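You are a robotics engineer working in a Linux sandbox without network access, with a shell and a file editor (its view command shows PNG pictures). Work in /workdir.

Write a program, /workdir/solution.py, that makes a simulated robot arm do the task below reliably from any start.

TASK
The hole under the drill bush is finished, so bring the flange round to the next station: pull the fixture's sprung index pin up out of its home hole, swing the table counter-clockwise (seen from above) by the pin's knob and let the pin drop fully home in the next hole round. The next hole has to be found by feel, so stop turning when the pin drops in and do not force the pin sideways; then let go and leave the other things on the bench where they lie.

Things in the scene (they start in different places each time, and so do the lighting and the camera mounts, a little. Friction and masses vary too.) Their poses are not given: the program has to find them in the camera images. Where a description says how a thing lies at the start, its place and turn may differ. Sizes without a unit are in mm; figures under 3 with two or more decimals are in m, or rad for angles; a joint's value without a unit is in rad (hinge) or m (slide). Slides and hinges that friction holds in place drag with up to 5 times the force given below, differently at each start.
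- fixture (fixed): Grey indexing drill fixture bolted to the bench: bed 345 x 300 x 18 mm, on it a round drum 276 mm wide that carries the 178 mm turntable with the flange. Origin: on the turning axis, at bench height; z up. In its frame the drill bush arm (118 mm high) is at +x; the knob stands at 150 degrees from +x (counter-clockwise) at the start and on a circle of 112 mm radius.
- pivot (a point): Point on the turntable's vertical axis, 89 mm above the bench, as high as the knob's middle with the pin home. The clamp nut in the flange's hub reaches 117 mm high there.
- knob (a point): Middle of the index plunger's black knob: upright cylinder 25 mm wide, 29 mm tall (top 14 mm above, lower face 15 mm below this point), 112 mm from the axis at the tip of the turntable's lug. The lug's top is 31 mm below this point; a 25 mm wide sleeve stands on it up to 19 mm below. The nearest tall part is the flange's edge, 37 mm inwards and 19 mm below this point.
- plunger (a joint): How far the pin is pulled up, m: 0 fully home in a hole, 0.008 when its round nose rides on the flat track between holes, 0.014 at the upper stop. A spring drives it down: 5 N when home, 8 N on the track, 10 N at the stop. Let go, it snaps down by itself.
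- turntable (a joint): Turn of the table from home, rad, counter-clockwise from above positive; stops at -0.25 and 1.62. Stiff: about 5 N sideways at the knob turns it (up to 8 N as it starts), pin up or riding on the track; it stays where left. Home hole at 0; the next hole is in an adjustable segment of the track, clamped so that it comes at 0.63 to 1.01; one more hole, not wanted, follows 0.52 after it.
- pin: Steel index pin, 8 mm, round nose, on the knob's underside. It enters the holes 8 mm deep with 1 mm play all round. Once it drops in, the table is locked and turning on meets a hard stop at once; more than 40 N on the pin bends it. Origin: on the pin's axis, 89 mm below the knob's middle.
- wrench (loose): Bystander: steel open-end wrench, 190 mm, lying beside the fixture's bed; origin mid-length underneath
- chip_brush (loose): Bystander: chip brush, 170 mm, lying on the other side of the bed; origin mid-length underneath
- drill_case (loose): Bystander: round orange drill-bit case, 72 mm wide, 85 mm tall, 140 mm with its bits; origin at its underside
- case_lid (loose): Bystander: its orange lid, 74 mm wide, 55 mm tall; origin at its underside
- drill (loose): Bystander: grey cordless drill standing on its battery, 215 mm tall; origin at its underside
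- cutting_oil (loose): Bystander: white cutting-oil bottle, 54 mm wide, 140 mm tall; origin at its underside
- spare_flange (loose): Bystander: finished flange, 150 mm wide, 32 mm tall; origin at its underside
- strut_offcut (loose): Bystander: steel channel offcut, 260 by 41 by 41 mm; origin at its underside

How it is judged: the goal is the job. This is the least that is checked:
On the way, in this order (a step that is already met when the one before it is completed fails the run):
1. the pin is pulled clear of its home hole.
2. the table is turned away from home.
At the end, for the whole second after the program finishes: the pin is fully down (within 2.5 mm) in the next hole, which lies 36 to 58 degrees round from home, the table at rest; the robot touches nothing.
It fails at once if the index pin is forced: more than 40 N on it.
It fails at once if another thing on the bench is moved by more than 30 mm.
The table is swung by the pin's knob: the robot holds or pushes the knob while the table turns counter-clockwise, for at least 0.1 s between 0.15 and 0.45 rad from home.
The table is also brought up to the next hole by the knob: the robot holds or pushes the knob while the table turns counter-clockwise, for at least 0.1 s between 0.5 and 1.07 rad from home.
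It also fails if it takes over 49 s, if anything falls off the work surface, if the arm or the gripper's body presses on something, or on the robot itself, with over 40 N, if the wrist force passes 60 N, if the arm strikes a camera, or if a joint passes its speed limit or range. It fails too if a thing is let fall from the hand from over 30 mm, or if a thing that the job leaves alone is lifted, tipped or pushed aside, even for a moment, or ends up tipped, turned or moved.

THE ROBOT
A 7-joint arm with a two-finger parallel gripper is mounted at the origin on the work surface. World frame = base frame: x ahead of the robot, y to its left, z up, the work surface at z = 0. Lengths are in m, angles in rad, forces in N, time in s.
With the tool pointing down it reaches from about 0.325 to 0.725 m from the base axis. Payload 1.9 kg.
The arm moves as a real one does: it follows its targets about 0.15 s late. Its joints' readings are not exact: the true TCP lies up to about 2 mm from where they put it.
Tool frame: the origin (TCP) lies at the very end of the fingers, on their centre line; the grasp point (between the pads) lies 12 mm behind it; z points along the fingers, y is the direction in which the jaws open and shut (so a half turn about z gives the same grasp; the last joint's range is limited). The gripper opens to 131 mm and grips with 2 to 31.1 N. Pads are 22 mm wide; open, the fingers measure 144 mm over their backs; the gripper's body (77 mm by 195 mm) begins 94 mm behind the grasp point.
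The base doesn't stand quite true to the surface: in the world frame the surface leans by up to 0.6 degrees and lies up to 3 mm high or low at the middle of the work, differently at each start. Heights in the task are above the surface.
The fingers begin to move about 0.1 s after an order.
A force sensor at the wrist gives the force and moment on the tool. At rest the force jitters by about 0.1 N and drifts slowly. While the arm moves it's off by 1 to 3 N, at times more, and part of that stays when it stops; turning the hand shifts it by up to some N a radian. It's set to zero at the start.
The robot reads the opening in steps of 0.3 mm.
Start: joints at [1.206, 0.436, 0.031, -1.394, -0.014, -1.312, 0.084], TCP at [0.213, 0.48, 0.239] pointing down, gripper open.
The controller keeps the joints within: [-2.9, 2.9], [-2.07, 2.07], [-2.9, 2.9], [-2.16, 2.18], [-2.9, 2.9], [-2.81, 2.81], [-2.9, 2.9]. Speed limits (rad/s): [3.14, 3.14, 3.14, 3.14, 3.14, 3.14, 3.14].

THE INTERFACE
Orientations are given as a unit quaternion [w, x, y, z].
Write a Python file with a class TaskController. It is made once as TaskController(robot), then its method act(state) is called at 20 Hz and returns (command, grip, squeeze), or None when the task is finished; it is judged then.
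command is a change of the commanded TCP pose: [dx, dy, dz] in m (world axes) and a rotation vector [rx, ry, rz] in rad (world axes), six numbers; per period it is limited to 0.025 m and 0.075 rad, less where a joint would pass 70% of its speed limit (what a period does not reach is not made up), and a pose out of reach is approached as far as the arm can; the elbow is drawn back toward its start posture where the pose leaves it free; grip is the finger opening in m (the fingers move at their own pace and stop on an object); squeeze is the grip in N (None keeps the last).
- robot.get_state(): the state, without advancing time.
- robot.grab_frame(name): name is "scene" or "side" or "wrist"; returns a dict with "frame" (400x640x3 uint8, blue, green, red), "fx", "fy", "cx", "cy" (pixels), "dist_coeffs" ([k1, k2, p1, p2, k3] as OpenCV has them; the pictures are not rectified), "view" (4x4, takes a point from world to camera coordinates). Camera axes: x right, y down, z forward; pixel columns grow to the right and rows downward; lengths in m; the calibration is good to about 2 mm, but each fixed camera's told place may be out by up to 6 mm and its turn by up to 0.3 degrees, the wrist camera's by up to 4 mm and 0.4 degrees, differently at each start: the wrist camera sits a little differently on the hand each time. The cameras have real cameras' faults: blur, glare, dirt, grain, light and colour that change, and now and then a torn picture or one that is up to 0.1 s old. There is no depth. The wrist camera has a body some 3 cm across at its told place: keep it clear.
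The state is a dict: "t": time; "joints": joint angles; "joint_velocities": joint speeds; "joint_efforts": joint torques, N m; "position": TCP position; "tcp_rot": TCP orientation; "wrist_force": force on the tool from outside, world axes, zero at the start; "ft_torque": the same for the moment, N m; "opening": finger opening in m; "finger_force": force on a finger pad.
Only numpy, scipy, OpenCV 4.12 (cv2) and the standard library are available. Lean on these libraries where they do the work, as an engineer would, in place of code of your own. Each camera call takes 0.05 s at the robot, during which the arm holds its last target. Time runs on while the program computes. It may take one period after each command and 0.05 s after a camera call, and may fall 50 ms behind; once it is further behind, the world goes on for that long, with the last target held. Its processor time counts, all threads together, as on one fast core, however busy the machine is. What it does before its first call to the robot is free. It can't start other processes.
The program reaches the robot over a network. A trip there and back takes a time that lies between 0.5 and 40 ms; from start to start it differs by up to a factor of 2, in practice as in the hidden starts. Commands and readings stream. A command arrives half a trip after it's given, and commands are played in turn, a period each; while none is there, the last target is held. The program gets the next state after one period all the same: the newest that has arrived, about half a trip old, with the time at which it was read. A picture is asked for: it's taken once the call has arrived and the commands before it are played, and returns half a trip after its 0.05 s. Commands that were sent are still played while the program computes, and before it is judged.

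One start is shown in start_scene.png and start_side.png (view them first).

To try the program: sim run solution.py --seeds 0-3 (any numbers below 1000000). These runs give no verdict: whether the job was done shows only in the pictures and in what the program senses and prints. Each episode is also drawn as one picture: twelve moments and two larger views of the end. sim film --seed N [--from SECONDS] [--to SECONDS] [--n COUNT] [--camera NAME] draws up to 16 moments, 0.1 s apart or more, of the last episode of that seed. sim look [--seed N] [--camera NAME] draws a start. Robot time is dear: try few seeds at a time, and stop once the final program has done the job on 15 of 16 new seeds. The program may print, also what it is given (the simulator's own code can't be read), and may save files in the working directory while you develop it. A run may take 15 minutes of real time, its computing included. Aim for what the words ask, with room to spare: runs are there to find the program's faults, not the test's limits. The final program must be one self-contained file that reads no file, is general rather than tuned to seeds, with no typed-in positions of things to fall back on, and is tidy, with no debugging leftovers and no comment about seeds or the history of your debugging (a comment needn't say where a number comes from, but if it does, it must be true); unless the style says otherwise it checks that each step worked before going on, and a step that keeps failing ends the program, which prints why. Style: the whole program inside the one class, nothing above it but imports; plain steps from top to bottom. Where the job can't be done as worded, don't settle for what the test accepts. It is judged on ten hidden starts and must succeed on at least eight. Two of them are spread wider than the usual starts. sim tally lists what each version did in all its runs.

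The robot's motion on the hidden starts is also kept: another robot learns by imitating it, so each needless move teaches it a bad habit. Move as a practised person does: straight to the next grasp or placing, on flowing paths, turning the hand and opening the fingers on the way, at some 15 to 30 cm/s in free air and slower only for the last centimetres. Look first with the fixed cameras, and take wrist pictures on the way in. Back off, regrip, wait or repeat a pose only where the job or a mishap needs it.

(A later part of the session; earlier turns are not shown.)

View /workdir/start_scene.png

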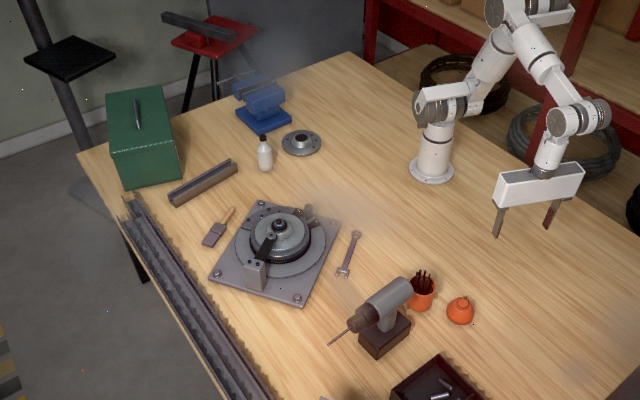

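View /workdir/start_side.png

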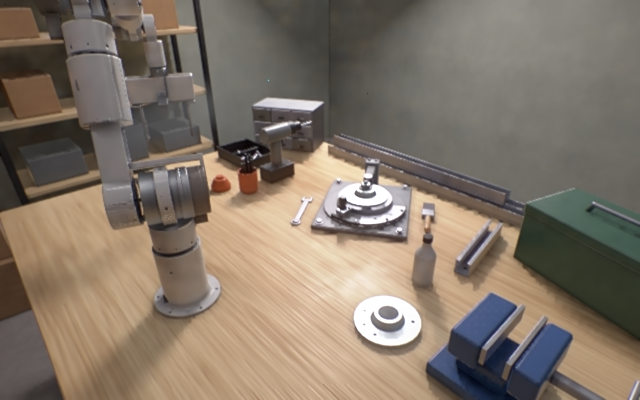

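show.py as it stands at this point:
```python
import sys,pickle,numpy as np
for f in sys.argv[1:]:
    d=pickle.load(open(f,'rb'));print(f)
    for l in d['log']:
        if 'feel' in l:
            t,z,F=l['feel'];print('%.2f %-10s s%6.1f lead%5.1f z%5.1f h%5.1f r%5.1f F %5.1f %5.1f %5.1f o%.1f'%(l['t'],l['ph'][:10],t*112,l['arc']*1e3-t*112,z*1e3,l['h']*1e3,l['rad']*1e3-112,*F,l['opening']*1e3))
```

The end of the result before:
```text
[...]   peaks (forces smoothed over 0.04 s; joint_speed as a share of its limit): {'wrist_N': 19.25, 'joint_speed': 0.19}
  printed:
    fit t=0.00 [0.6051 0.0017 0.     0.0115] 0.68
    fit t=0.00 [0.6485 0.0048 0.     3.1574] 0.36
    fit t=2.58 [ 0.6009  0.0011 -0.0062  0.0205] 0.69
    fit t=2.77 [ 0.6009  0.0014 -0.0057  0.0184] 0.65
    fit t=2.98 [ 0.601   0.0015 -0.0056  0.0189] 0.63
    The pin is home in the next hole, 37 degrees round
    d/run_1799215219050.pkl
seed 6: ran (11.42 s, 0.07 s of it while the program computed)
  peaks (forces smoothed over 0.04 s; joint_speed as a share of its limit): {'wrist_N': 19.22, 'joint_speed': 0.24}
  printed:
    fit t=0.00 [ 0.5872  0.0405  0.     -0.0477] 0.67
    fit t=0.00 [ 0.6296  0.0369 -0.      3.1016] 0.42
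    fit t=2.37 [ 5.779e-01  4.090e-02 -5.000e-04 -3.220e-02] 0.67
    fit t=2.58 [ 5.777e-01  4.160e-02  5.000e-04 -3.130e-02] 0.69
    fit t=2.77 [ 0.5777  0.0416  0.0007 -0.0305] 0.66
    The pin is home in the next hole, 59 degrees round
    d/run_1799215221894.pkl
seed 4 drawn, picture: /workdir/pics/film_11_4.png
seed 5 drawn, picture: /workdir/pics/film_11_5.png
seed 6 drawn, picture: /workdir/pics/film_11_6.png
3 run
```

```bash
cd /workdir; python3 show.py d/run_1799215219050.pkl d/run_1799215221894.pkl
```

View /workdir/pics/film_11_6.png

```text
d/run_1799215219050.pkl
4.18 pull_pin   s  -0.0 lead  0.0 z  0.0 h  1.5 r -0.0 F  -0.6  -1.0  -4.2 o24.4
4.23 pull_pin   s   0.0 lead -0.0 z -0.1 h  3.0 r -0.0 F  -0.4  -1.8  -1.7 o24.4
4.28 pull_pin   s   0.0 lead -0.0 z -0.0 h  4.5 r -0.0 F  -0.4  -2.4  -2.4 o24.4
4.33 pull_pin   s   0.0 lead -0.0 z  0.0 h  6.0 r -0.1 F  -2.0  -2.0  -6.5 o24.4
4.38 pull_pin   s   0.0 lead -0.0 z  0.6 h  7.5 r -0.1 F  -2.7  -2.3  -6.9 o24.4
4.43 pull_pin   s   0.0 lead -0.0 z  2.1 h  8.8 r -0.2 F  -2.8  -2.4  -7.4 o24.4
4.48 pull_pin   s   0.1 lead -0.1 z  3.8 h  9.7 r -0.2 F  -2.3  -2.3  -8.1 o24.4
4.53 pull_pin   s   0.1 lead -0.1 z  5.3 h 10.4 r -0.3 F  -2.3  -1.9  -8.6 o24.4
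4.58 pull_pin   s   0.1 lead -0.1 z  6.8 h 10.9 r -0.3 F  -2.8  -2.1  -9.0 o24.4
4.63 pull_pin   s   0.1 lead -0.1 z  8.0 h 11.3 r -0.4 F  -3.0  -2.3  -9.7 o24.4
4.68 pull_pin   s   0.1 lead -0.1 z  9.0 h 11.6 r -0.4 F  -2.7  -2.2  -9.9 o24.4
4.73 leave_home s   0.1 lead  0.5 z  9.7 h 11.8 r -0.5 F  -2.5  -2.5  -9.9 o24.4
4.78 leave_home s   0.1 lead  1.7 z 10.3 h 11.9 r -0.5 F  -2.6  -1.8 -10.1 o24.4
4.83 leave_home s   0.1 lead  3.5 z 10.8 h 11.9 r -0.6 F  -2.4  -2.0 -10.5 o24.4
4.88 leave_home s   0.1 lead  5.9 z 11.2 h 11.9 r -0.6 F  -1.6  -2.4 -10.7 o24.4
4.93 leave_home s   0.1 lead  8.6 z 11.5 h 11.9 r -0.7 F  -1.9  -3.5 -10.7 o24.4
4.98 leave_home s   0.2 lead 11.3 z 11.8 h 11.8 r -0.7 F  -1.9  -5.1 -10.7 o24.4
5.03 leave_home s   1.6 lead 12.7 z 12.0 h 11.7 r -0.7 F  -2.0  -6.0 -10.7 o24.4
5.08 leave_home s   3.3 lead 13.7 z 12.1 h 11.6 r -0.8 F  -1.6  -7.1 -10.8 o24.4
5.13 leave_home s   4.6 lead 15.2 z 12.1 h 11.5 r -0.8 F  -2.3  -7.6 -10.5 o24.4
5.18 leave_home s   6.0 lead 16.5 z 12.2 h 11.4 r -0.9 F  -2.4  -8.3 -10.2 o24.4
5.23 leave_home s   7.9 lead 17.3 z 12.1 h 11.3 r -0.9 F  -2.1  -9.1 -10.6 o24.4
5.28 leave_home s   9.8 lead 18.2 z 12.1 h 11.2 r -0.9 F  -2.2  -9.8 -10.6 o24.4
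5.33 leave_home s  11.6 lead 19.1 z 12.0 h 11.2 r -1.0 F  -2.1 -10.7 -11.1 o24.4
5.38 ride_track s  13.7 lead 19.8 z 12.0 h 10.0 r -1.0 F  -1.9 -11.4 -11.0 o24.4
5.43 ride_track s  15.8 lead 20.4 z 11.9 h  8.8 r -1.1 F  -1.9 -11.3 -10.8 o24.4
5.48 ride_track s  17.9 lead 21.1 z 11.7 h  7.6 r -1.1 F  -1.8 -11.9 -10.6 o24.4
5.53 ride_track s  20.1 lead 21.6 z 11.1 h  6.4 r -1.1 F  -1.7 -12.4 -10.5 o24.4
5.58 ride_track s  22.4 lead 22.1 z 10.2 h  5.6 r -1.2 F  -1.9 -13.1 -10.0 o24.4
5.63 ride_track s  24.7 lead 22.5 z  9.1 h  5.4 r -1.2 F  -0.9 -12.8  -9.5 o24.4
5.68 ride_track s  27.1 lead 22.9 z  8.0 h  5.2 r -1.2 F  -1.2 -13.1  -9.0 o24.4
5.73 ride_track s  29.1 lead 23.7 z  7.5 h  4.6 r -1.2 F   0.0 -15.1  -4.8 o24.4
5.78 ride_track s  30.9 lead 24.6 z  7.5 h  4.4 r -1.2 F   0.5 -15.0  -2.9 o24.4
5.83 ride_track s  33.4 lead 24.7 z  7.2 h  4.1 r -1.2 F   1.5 -15.3  -1.0 o24.4
5.88 ride_track s  35.1 lead 25.4 z  7.3 h  4.1 r -1.1 F   2.1 -16.4   0.4 o24.4
5.93 ride_track s  37.0 lead 25.6 z  7.3 h  4.1 r -1.1 F   3.1 -17.3   2.6 o24.4
5.98 ride_track s  39.1 lead 25.4 z  7.2 h  4.1 r -1.0 F   3.1 -17.7   3.6 o24.4
6.03 ride_track s  41.2 lead 25.0 z  7.2 h  4.2 r -0.9 F   3.0 -18.1   3.6 o24.4
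6.08 ride_track s  43.2 lead 24.5 z  7.1 h  4.2 r -0.9 F   3.0 -18.5   4.4 o24.4
6.13 ride_track s  45.2 lead 23.8 z  7.1 h  4.2 r -0.8 F   3.1 -18.6   3.6 o24.4
6.18 ride_track s  47.8 lead 22.3 z  6.9 h  4.1 r -0.8 F   3.0 -17.4   5.1 o24.4
6.23 ride_track s  49.4 lead 21.8 z  6.9 h  4.2 r -0.7 F   3.8 -18.2   4.7 o24.4
6.28 ride_track s  50.6 lead 21.7 z  7.0 h  4.4 r -0.6 F   4.2 -18.8   5.8 o24.4
6.33 ride_track s  52.3 lead 21.1 z  7.0 h  4.5 r -0.5 F   4.1 -18.3   5.8 o24.4
6.38 ride_track s  54.1 lead 20.4 z  7.0 h  4.6 r -0.4 F   3.8 -17.8   5.4 o24.4
6.43 ride_track s  55.8 lead 19.8 z  7.0 h  4.7 r -0.4 F   3.3 -17.4   5.0 o24.4
6.48 ride_track s  57.4 lead 19.3 z  7.0 h  4.8 r -0.3 F   3.0 -16.4   4.7 o24.4
6.53 ride_track s  58.9 lead 18.9 z  7.0 h  4.8 r -0.3 F   2.8 -16.6   3.8 o24.4
6.58 ride_track s  60.6 lead 18.3 z  6.9 h  4.8 r -0.2 F   2.6 -15.9   3.8 o24.4
6.63 ride_track s  62.0 lead 18.0 z  6.9 h  4.8 r -0.2 F   2.3 -15.8   3.6 o24.4
6.68 ride_track s  63.4 lead 17.7 z  6.8 h  4.7 r -0.1 F   2.2 -15.8   1.4 o24.4
6.73 ride_track s  65.5 lead 16.7 z  6.0 h  3.9 r -0.1 F   0.4 -13.7   1.7 o24.4
6.78 ride_track s  67.7 lead 15.0 z  5.4 h  3.1 r -0.1 F  -0.7 -11.2  -8.6 o24.4
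6.83 ride_track s  69.4 lead 13.7 z  5.1 h  2.6 r -0.2 F  -1.4 -11.4  -8.5 o24.4
6.88 ride_track s  70.6 lead 12.9 z  4.7 h  2.1 r -0.2 F  -1.4 -11.7  -8.4 o24.4
6.93 ride_track s  71.9 lead 12.0 z  4.1 h  1.4 r -0.2 F  -1.2 -10.8  -8.3 o24.4
6.98 ride_track s  73.2 lead 11.1 z  3.6 h  0.7 r -0.2 F  -1.1 -10.6  -6.8 o24.4
7.03 ride_track s  73.2 lead 11.5 z  3.2 h  0.1 r -0.2 F  -0.9 -11.2  -6.5 o24.4
7.08 seat_pin   s  73.2 lead  8.5 z  2.7 h -0.4 r -0.3 F  -0.2 -12.1  -5.3 o24.4
7.13 seat_pin   s  73.3 lead  5.4 z  2.2 h -0.8 r -0.2 F   0.2 -12.6  -4.3 o24.4
7.18 seat_pin   s  73.2 lead  3.3 z  1.6 h -1.1 r -0.2 F   0.2 -12.7  -4.1 o24.4
7.23 seat_pin   s  73.2 lead  2.0 z  1.2 h -1.4 r -0.2 F  -0.2 -10.8  -4.3 o24.4
7.28 seat_pin   s  73.1 lead  1.2 z  1.0 h -1.6 r -0.3 F  -0.2  -8.1  -4.4 o24.4
7.33 seat_pin   s  73.1 lead  0.7 z  0.9 h -1.9 r -0.3 F  -0.3  -6.7  -4.6 o24.4
7.38 seat_pin   s  73.1 lead  0.5 z  0.8 h -2.2 r -0.3 F  -0.6  -5.0  -4.4 o24.4
7.43 seat_pin   s  73.1 lead  0.3 z  0.8 h -2.4 r -0.3 F  -0.4  -4.0  -4.0 o24.4
7.48 seat_pin   s  73.1 lead  0.2 z  0.5 h -2.6 r -0.3 F  -0.3  -3.9  -3.6 o24.4
7.53 seat_pin   s  73.1 lead  0.1 z -0.0 h -2.7 r -0.3 F   0.0  -3.7  -3.2 o24.4
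7.58 seat_pin   s  73.1 lead  0.1 z -0.6 h -2.7 r -0.3 F   0.2  -3.4  -3.2 o24.4
7.63 let_go     s  73.1 lead  0.1 z -0.7 h -2.7 r -0.3 F   0.9  -3.9  -0.0 o24.4
7.68 let_go     s  73.1 lead  0.1 z -0.7 h -2.7 r -0.3 F   1.8  -4.2   2.6 o24.4
7.73 let_go     s  73.1 lead  0.1 z -0.7 h -2.7 r -0.3 F   1.8  -4.5   3.9 o24.4
7.78 let_go     s  74.8 lead -1.6 z -1.0 h -2.7 r -0.3 F   0.2  -0.4   0.1 o29.0
7.83 let_go     s  77.0 lead -3.9 z -1.5 h -2.7 r -0.3 F   0.1   0.4  -0.4 o37.7
7.88 let_go     s  76.9 lead -3.8 z -1.8 h -2.7 r -0.3 F   0.3   0.0  -0.2 o47.5
7.93 let_go     s  75.6 lead -2.5 z -1.9 h -2.7 r -0.3 F  -0.5  -0.5  -0.4 o53.0
7.98 let_go     s  75.0 lead -1.8 z -1.7 h -2.7 r -0.3 F   0.3  -0.7  -0.5 o55.1
8.03 let_go     s  74.7 lead -1.6 z -0.9 h -2.7 r -0.3 F  -0.1  -0.6  -1.0 o55.5
8.08 let_go     s  74.1 lead -1.0 z  1.8 h -2.7 r -0.3 F   0.0  -0.1  -0.9 o55.8
8.13 let_go     s  73.7 lead -0.6 z  6.5 h -2.7 r -0.3 F  -0.2  -0.6  -0.7 o55.8
8.18 let_go     s  73.6 lead -0.5 z 12.9 h -2.7 r -0.3 F  -0.2  -0.3  -0.9 o55.8
8.23 let_go     s  73.7 lead -0.5 z 20.5 h -2.7 r -0.3 F  -0.4  -0.9  -1.0 o55.8
8.28 let_go     s  73.7 lead -0.6 z 29.0 h -2.7 r -0.3 F   0.1  -0.6  -0.7 o55.8
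8.33 let_go     s  73.8 lead -0.6 z 37.8 h -2.7 r -0.3 F  -0.2  -0.8  -0.1 o55.8
8.38 let_go     s  73.8 lead -0.6 z 46.8 h -2.7 r -0.3 F   0.2  -0.5  -1.4 o55.8
8.43 let_go     s  73.8 lead -0.6 z 55.8 h -2.7 r -0.3 F  -0.3  -0.3  -0.3 o55.8
8.48 let_go     s  73.8 lead -0.7 z 64.7 h -2.7 r -0.3 F   0.1  -0.6   0.2 o55.8
8.53 let_go     s  73.8 lead -0.7 z 72.8 h -2.7 r -0.3 F   0.1  -0.7  -0.1 o55.8
8.58 let_go     s  73.8 lead -0.7 z 79.6 h -2.7 r -0.3 F  -0.6  -1.1   0.4 o55.8
8.63 let_go     s  73.9 lead -0.7 z 85.0 h -2.7 r -0.3 F  -0.1  -1.1   0.1 o55.8
8.68 let_go     s  73.9 lead -0.7 z 88.7 h -2.7 r -0.3 F  -0.2  -0.2  -0.3 o55.8
8.73 let_go     s  73.8 lead -0.7 z 90.7 h -2.7 r -0.3 F  -0.3  -0.4  -0.1 o55.8
8.78 end        s  73.7 lead -0.6 z 91.4 h -2.7 r -0.3 F  -0.1  -0.5   0.0 o55.8
d/run_1799215221894.pkl
3.98 pull_pin   s   0.0 lead  0.0 z  0.0 h  1.5 r -0.0 F  -0.6  -1.5  -4.2 o24.4
4.03 pull_pin   s   0.0 lead -0.0 z -0.1 h  3.0 r -0.0 F  -0.7  -2.5  -1.9 o24.4
4.08 pull_pin   s   0.0 lead -0.0 z -0.1 h  4.5 r -0.0 F  -0.7  -2.8  -2.8 o24.4
4.12 pull_pin   s   0.0 lead -0.0 z -0.0 h  6.0 r -0.1 F  -2.4  -2.7  -7.0 o24.4
4.17 pull_pin   s   0.0 lead -0.0 z  0.7 h  7.5 r -0.1 F  -2.4  -3.3  -7.3 o24.4
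4.22 pull_pin   s   0.0 lead -0.0 z  2.2 h  8.8 r -0.2 F  -3.0  -2.9  -7.3 o24.4
4.28 pull_pin   s   0.0 lead -0.0 z  3.9 h  9.7 r -0.3 F  -2.6  -3.2  -8.0 o24.4
4.33 pull_pin   s   0.0 lead -0.0 z  5.4 h 10.4 r -0.3 F  -2.5  -3.0  -8.4 o24.4
4.38 pull_pin   s   0.0 lead -0.0 z  6.8 h 10.9 r -0.4 F  -2.6  -3.4  -9.1 o24.4
4.42 pull_pin   s   0.0 lead -0.0 z  8.0 h 11.3 r -0.4 F  -2.4  -3.1  -9.5 o24.4
4.47 pull_pin   s   0.0 lead -0.0 z  9.0 h 11.5 r -0.5 F  -2.9  -2.9  -9.9 o24.4
4.53 leave_home s   0.0 lead  0.6 z  9.7 h 11.7 r -0.5 F  -2.8  -2.7  -9.8 o24.4
4.58 leave_home s   0.0 lead  1.8 z 10.3 h 11.8 r -0.6 F  -2.9  -2.9 -10.2 o24.4
4.62 leave_home s   0.0 lead  3.6 z 10.8 h 11.9 r -0.6 F  -2.7  -2.9 -10.3 o24.4
4.67 leave_home s   0.0 lead  6.0 z 11.2 h 11.9 r -0.7 F  -2.2  -3.1 -10.2 o24.4
4.72 leave_home s   0.1 lead  8.7 z 11.6 h 11.8 r -0.7 F  -2.3  -4.6 -10.6 o24.4
4.78 leave_home s   0.5 lead 11.0 z 11.9 h 11.7 r -0.8 F  -2.5  -5.7 -10.3 o24.4
4.83 leave_home s   2.1 lead 12.2 z 12.0 h 11.6 r -0.8 F  -2.2  -6.2 -10.6 o24.4
4.88 leave_home s   3.7 lead 13.3 z 12.1 h 11.5 r -0.9 F  -2.3  -6.9 -10.8 o24.4
4.92 leave_home s   5.0 lead 14.8 z 12.2 h 11.4 r -0.9 F  -2.4  -8.0 -10.8 o24.4
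4.97 leave_home s   6.6 lead 15.9 z 12.2 h 11.3 r -1.0 F  -2.3  -8.4 -10.7 o24.4
5.03 leave_home s   8.6 lead 16.7 z 12.2 h 11.2 r -1.0 F  -1.9  -9.5 -10.4 o24.4
5.08 leave_home s  10.5 lead 17.5 z 12.2 h 11.1 r -1.0 F  -2.5  -9.8 -10.7 o24.4
5.12 leave_home s  12.5 lead 18.3 z 12.2 h 11.0 r -1.1 F  -2.9 -10.3 -11.4 o24.4
5.17 ride_track s  14.6 lead 18.9 z 12.1 h  9.8 r -1.1 F  -2.3 -10.7 -10.7 o24.4
5.22 ride_track s  16.8 lead 19.4 z 12.0 h  8.6 r -1.2 F  -1.5 -10.9 -10.8 o24.4
5.28 ride_track s  19.1 lead 19.9 z 11.8 h  7.4 r -1.2 F  -2.0 -11.9 -10.7 o24.4
5.33 ride_track s  21.3 lead 20.4 z 11.2 h  6.2 r -1.2 F  -1.7 -11.9 -10.6 o24.4
5.38 ride_track s  23.7 lead 20.8 z 10.3 h  5.3 r -1.3 F  -2.1 -12.5 -10.0 o24.4
5.42 ride_track s  26.1 lead 21.1 z  9.3 h  5.1 r -1.3 F  -1.5 -12.3  -9.2 o24.4
5.47 ride_track s  28.6 lead 21.4 z  8.2 h  5.0 r -1.4 F  -1.8 -12.6  -8.6 o24.4
5.53 ride_track s  30.6 lead 22.1 z  7.7 h  4.5 r -1.4 F   0.2 -14.1  -4.3 o24.4
5.58 ride_track s  32.5 lead 22.8 z  7.6 h  4.2 r -1.4 F  -0.2 -13.6  -6.0 o24.4
5.62 ride_track s  34.6 lead 23.2 z  7.4 h  4.0 r -1.3 F   1.7 -15.6  -0.4 o24.4
5.67 ride_track s  36.4 lead 23.6 z  7.4 h  4.0 r -1.3 F   1.8 -16.0   0.8 o24.4
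5.72 ride_track s  38.4 lead 23.6 z  7.4 h  4.0 r -1.2 F   2.9 -17.0   2.4 o24.4
5.78 ride_track s  40.5 lead 23.3 z  7.4 h  4.0 r -1.2 F   3.5 -16.7   3.3 o24.4
5.83 ride_track s  42.4 lead 23.0 z  7.3 h  4.0 r -1.1 F   3.8 -17.2   3.5 o24.4
5.88 ride_track s  44.4 lead 22.4 z  7.3 h  4.1 r -1.0 F   3.1 -17.7   3.8 o24.4
5.92 ride_track s  47.2 lead 20.7 z  6.7 h  3.5 r -1.0 F   3.0 -17.6   1.0 o24.4
5.97 ride_track s  48.3 lead 20.7 z  6.8 h  3.6 r -0.9 F   2.9 -18.0   2.3 o24.4
6.03 ride_track s  49.2 lead 20.9 z  7.0 h  3.9 r -0.8 F   3.9 -17.8   5.3 o24.4
6.08 ride_track s  50.7 lead 20.5 z  7.1 h  4.1 r -0.7 F   4.5 -18.3   7.3 o24.4
6.12 ride_track s  52.4 lead 19.9 z  7.2 h  4.3 r -0.6 F   4.3 -17.8   6.8 o24.4
6.17 ride_track s  54.1 lead 19.3 z  7.2 h  4.5 r -0.6 F   4.1 -17.3   6.3 o24.4
6.22 ride_track s  55.7 lead 18.8 z  7.2 h  4.6 r -0.5 F   4.2 -16.8   6.4 o24.4
6.28 ride_track s  57.2 lead 18.3 z  7.3 h  4.8 r -0.4 F   3.7 -16.5   6.3 o24.4
6.33 ride_track s  58.6 lead 18.0 z  7.4 h  5.0 r -0.3 F   3.7 -16.5   5.6 o24.4
6.38 ride_track s  60.3 lead 17.5 z  7.4 h  5.1 r -0.3 F   3.6 -15.8   4.9 o24.4
6.42 ride_track s  62.1 lead 16.7 z  7.4 h  5.2 r -0.2 F   3.1 -15.7   4.9 o24.4
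6.47 ride_track s  63.8 lead 16.1 z  7.4 h  5.2 r -0.1 F   2.7 -14.6   3.2 o24.4
6.53 ride_track s  65.2 lead 15.9 z  7.4 h  5.2 r -0.1 F   2.8 -14.3   2.7 o24.4
6.58 ride_track s  66.6 lead 15.6 z  7.4 h  5.3 r -0.0 F   2.3 -13.8   2.6 o24.4
6.62 ride_track s  68.0 lead 15.3 z  7.4 h  5.3 r  0.0 F   2.4 -13.1   2.3 o24.4
6.67 ride_track s  69.4 lead 15.0 z  7.4 h  5.3 r  0.0 F   2.1 -13.4   2.5 o24.4
6.72 ride_track s  70.7 lead 14.8 z  7.4 h  5.3 r  0.1 F   1.7 -13.8   2.3 o24.4
6.78 ride_track s  72.6 lead 14.0 z  7.0 h  5.0 r  0.1 F   0.2 -10.7   3.5 o24.4
6.83 ride_track s  74.1 lead 13.6 z  6.8 h  4.7 r  0.1 F   0.8 -12.6   0.3 o24.4
6.88 ride_track s  74.6 lead 14.1 z  6.9 h  4.9 r  0.1 F   0.9 -12.3   0.2 o24.4
6.92 ride_track s  75.3 lead 14.5 z  7.1 h  5.0 r  0.1 F   1.7 -13.8   3.8 o24.4
6.97 ride_track s  76.3 lead 14.7 z  7.2 h  5.2 r  0.2 F   2.2 -13.8   4.8 o24.4
7.03 ride_track s  77.5 lead 14.6 z  7.2 h  5.4 r  0.2 F   2.2 -13.8   4.9 o24.4
7.08 ride_track s  78.8 lead 14.4 z  7.3 h  5.5 r  0.3 F   2.0 -13.5   4.8 o24.4
7.12 ride_track s  80.0 lead 14.2 z  7.3 h  5.6 r  0.3 F   1.3 -13.5   4.6 o24.4
7.17 ride_track s  81.3 lead 14.1 z  7.3 h  5.7 r  0.3 F   1.2 -12.7   4.0 o24.4
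7.22 ride_track s  82.5 lead 13.9 z  7.3 h  5.7 r  0.3 F   0.9 -12.9   2.9 o24.4
7.28 ride_track s  83.8 lead 13.8 z  7.3 h  5.8 r  0.4 F   0.6 -12.3   2.9 o24.4
7.33 ride_track s  85.0 lead 13.6 z  7.4 h  5.8 r  0.4 F   0.6 -12.5   2.6 o24.4
7.38 ride_track s  86.3 lead 13.5 z  7.4 h  5.8 r  0.4 F   0.3 -12.3   2.0 o24.4
7.42 ride_track s  87.5 lead 13.3 z  7.4 h  5.9 r  0.4 F   0.0 -12.4   1.5 o24.4
7.47 ride_track s  89.1 lead 12.9 z  7.3 h  5.6 r  0.4 F  -0.8  -9.4  -7.1 o24.4
7.53 ride_track s  90.7 lead 12.3 z  6.9 h  5.2 r  0.3 F  -0.8 -10.7  -1.0 o24.4
7.58 ride_track s  91.4 lead 12.8 z  7.1 h  5.2 r  0.3 F  -0.4 -10.4  -2.2 o24.4
7.62 ride_track s  92.1 lead 13.1 z  7.2 h  5.3 r  0.3 F  -0.3 -11.9   0.5 o24.4
7.67 ride_track s  93.2 lead 13.1 z  7.3 h  5.4 r  0.3 F  -0.1 -11.7   1.2 o24.4
7.72 ride_track s  94.5 lead 13.0 z  7.3 h  5.5 r  0.3 F   0.2 -11.7   2.0 o24.4
7.78 ride_track s  95.7 lead 12.9 z  7.3 h  5.5 r  0.3 F   0.1 -11.6   1.8 o24.4
7.83 ride_track s  96.9 lead 12.8 z  7.4 h  5.5 r  0.3 F   0.3 -11.5   1.5 o24.4
7.88 ride_track s  98.1 lead 12.7 z  7.4 h  5.5 r  0.3 F   0.1 -11.4   1.9 o24.4
7.92 ride_track s  99.2 lead 12.7 z  7.4 h  5.5 r  0.3 F  -0.1 -11.0   1.4 o24.4
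7.97 ride_track s 100.3 lead 12.7 z  7.4 h  5.5 r  0.3 F   0.4 -11.1   1.5 o24.4
8.03 ride_track s 101.4 lead 12.6 z  7.3 h  5.5 r  0.3 F   0.2 -11.3   1.6 o24.4
8.07 ride_track s 102.6 lead 12.6 z  7.3 h  5.5 r  0.4 F   0.3 -10.7   1.5 o24.4
8.12 ride_track s 103.7 lead 12.6 z  7.3 h  5.5 r  0.4 F   0.3 -11.2   1.9 o24.4
8.18 ride_track s 104.7 lead 12.6 z  7.3 h  5.5 r  0.4 F   0.0 -11.1   2.0 o24.4
8.22 ride_track s 106.5 lead 11.4 z  7.0 h  5.0 r  0.3 F  -1.3  -8.5  -7.4 o24.4
8.28 ride_track s 107.9 lead 11.0 z  6.3 h  4.2 r  0.3 F  -2.1  -9.3  -1.3 o24.4
8.32 ride_track s 109.1 lead 10.4 z  5.9 h  3.7 r  0.3 F  -1.6  -8.0  -4.8 o24.4
8.38 ride_track s 110.4 lead  9.4 z  5.3 h  2.9 r  0.2 F  -2.1  -7.3  -7.8 o24.4
8.43 ride_track s 111.5 lead  8.8 z  4.6 h  2.0 r  0.2 F  -2.7  -7.6  -7.7 o24.4
8.47 ride_track s 112.4 lead  8.3 z  4.1 h  1.3 r  0.1 F  -2.4  -7.2  -7.5 o24.4
8.53 ride_track s 113.4 lead  7.7 z  3.5 h  0.6 r  0.1 F  -2.3  -6.6  -7.2 o24.4
8.57 seat_pin   s 114.3 lead  4.1 z  2.9 h  0.2 r  0.0 F  -2.3  -6.2  -7.1 o24.4
8.62 seat_pin   s 114.9 lead  2.1 z  2.2 h -0.2 r -0.0 F  -2.1  -6.2  -6.2 o24.4
8.68 seat_pin   s 114.9 lead  1.2 z  1.7 h -0.5 r -0.1 F  -1.9  -6.0  -6.3 o24.4
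8.72 seat_pin   s 114.9 lead  0.7 z  1.3 h -0.9 r -0.1 F  -1.6  -5.3  -6.0 o24.4
8.78 seat_pin   s 114.9 lead  0.5 z  1.1 h -1.2 r -0.1 F  -0.9  -4.2  -5.6 o24.4
8.82 seat_pin   s 114.9 lead  0.3 z  0.8 h -1.4 r -0.1 F  -0.7  -4.5  -5.7 o24.4
8.88 seat_pin   s 114.9 lead  0.2 z  0.3 h -1.5 r -0.1 F  -0.1  -4.1  -5.5 o24.4
8.93 let_go     s 114.9 lead  0.2 z -0.2 h -1.5 r -0.1 F   0.5  -4.3  -1.7 o24.4
8.97 let_go     s 114.9 lead  0.2 z -0.1 h -1.5 r -0.1 F   1.0  -4.2  -2.3 o24.4
9.03 let_go     s 114.9 lead  0.2 z -0.2 h -1.5 r -0.1 F   1.6  -4.6   0.7 o24.4
9.07 let_go     s 116.8 lead -1.8 z  0.2 h -1.5 r -0.1 F  -0.9  -0.3  -0.7 o29.0
9.12 let_go     s 119.1 lead -4.0 z  0.9 h -1.5 r -0.1 F  -1.2   0.1   0.3 o37.7
9.18 let_go     s 118.7 lead -3.6 z  0.7 h -1.5 r -0.1 F  -0.0  -0.3  -0.1 o47.5
9.22 let_go     s 117.7 lead -2.6 z  0.2 h -1.5 r -0.1 F  -0.5  -0.3  -0.2 o53.0
9.28 let_go     s 116.7 lead -1.6 z  0.2 h -1.5 r -0.1 F  -0.5  -0.5  -0.4 o55.1
9.32 let_go     s 116.1 lead -1.1 z  1.1 h -1.5 r -0.1 F  -0.9  -0.3  -0.7 o55.5
9.38 let_go     s 115.7 lead -0.7 z  3.5 h -1.5 r -0.1 F  -1.2  -0.1  -0.9 o55.8
9.43 let_go     s 115.5 lead -0.5 z  8.0 h -1.5 r -0.1 F  -0.8  -0.5  -1.1 o55.8
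9.47 let_go     s 115.5 lead -0.4 z 14.3 h -1.5 r -0.1 F  -0.5  -1.3  -0.8 o55.8
9.53 let_go     s 115.6 lead -0.5 z 21.9 h -1.5 r -0.1 F  -0.4  -0.8  -0.9 o55.8
9.57 let_go     s 115.7 lead -0.6 z 30.3 h -1.5 r -0.1 F  -0.1  -1.0  -0.6 o55.8
9.62 let_go     s 115.8 lead -0.7 z 39.1 h -1.5 r -0.1 F  -0.3  -0.7  -0.3 o55.8
9.68 let_go     s 115.8 lead -0.8 z 48.1 h -1.5 r -0.1 F  -0.5  -0.9  -0.3 o55.8
9.72 let_go     s 115.9 lead -0.8 z 57.1 h -1.5 r -0.1 F  -0.1  -1.1  -0.7 o55.8
9.78 let_go     s 116.0 lead -0.9 z 66.0 h -1.5 r -0.1 F  -0.7  -0.7   0.3 o55.8
9.82 let_go     s 116.1 lead -1.0 z 74.1 h -1.5 r -0.1 F  -0.3  -0.5   0.5 o55.8
9.88 let_go     s 116.1 lead -1.1 z 80.9 h -1.5 r -0.1 F  -0.9  -1.4  -0.1 o55.8
9.93 let_go     s 116.1 lead -1.0 z 86.3 h -1.5 r -0.1 F  -0.1  -1.3   0.7 o55.8
9.97 let_go     s 116.0 lead -0.9 z 89.9 h -1.5 r -0.1 F  -0.4  -0.9  -0.2 o55.8
10.03 let_go     s 115.7 lead -0.6 z 91.9 h -1.5 r -0.1 F  -0.5  -0.6   0.2 o55.8
10.07 end        s 115.4 lead -0.3 z 92.7 h -1.5 r -0.1 F  -0.6  -0.9   0.2 o55.8
```

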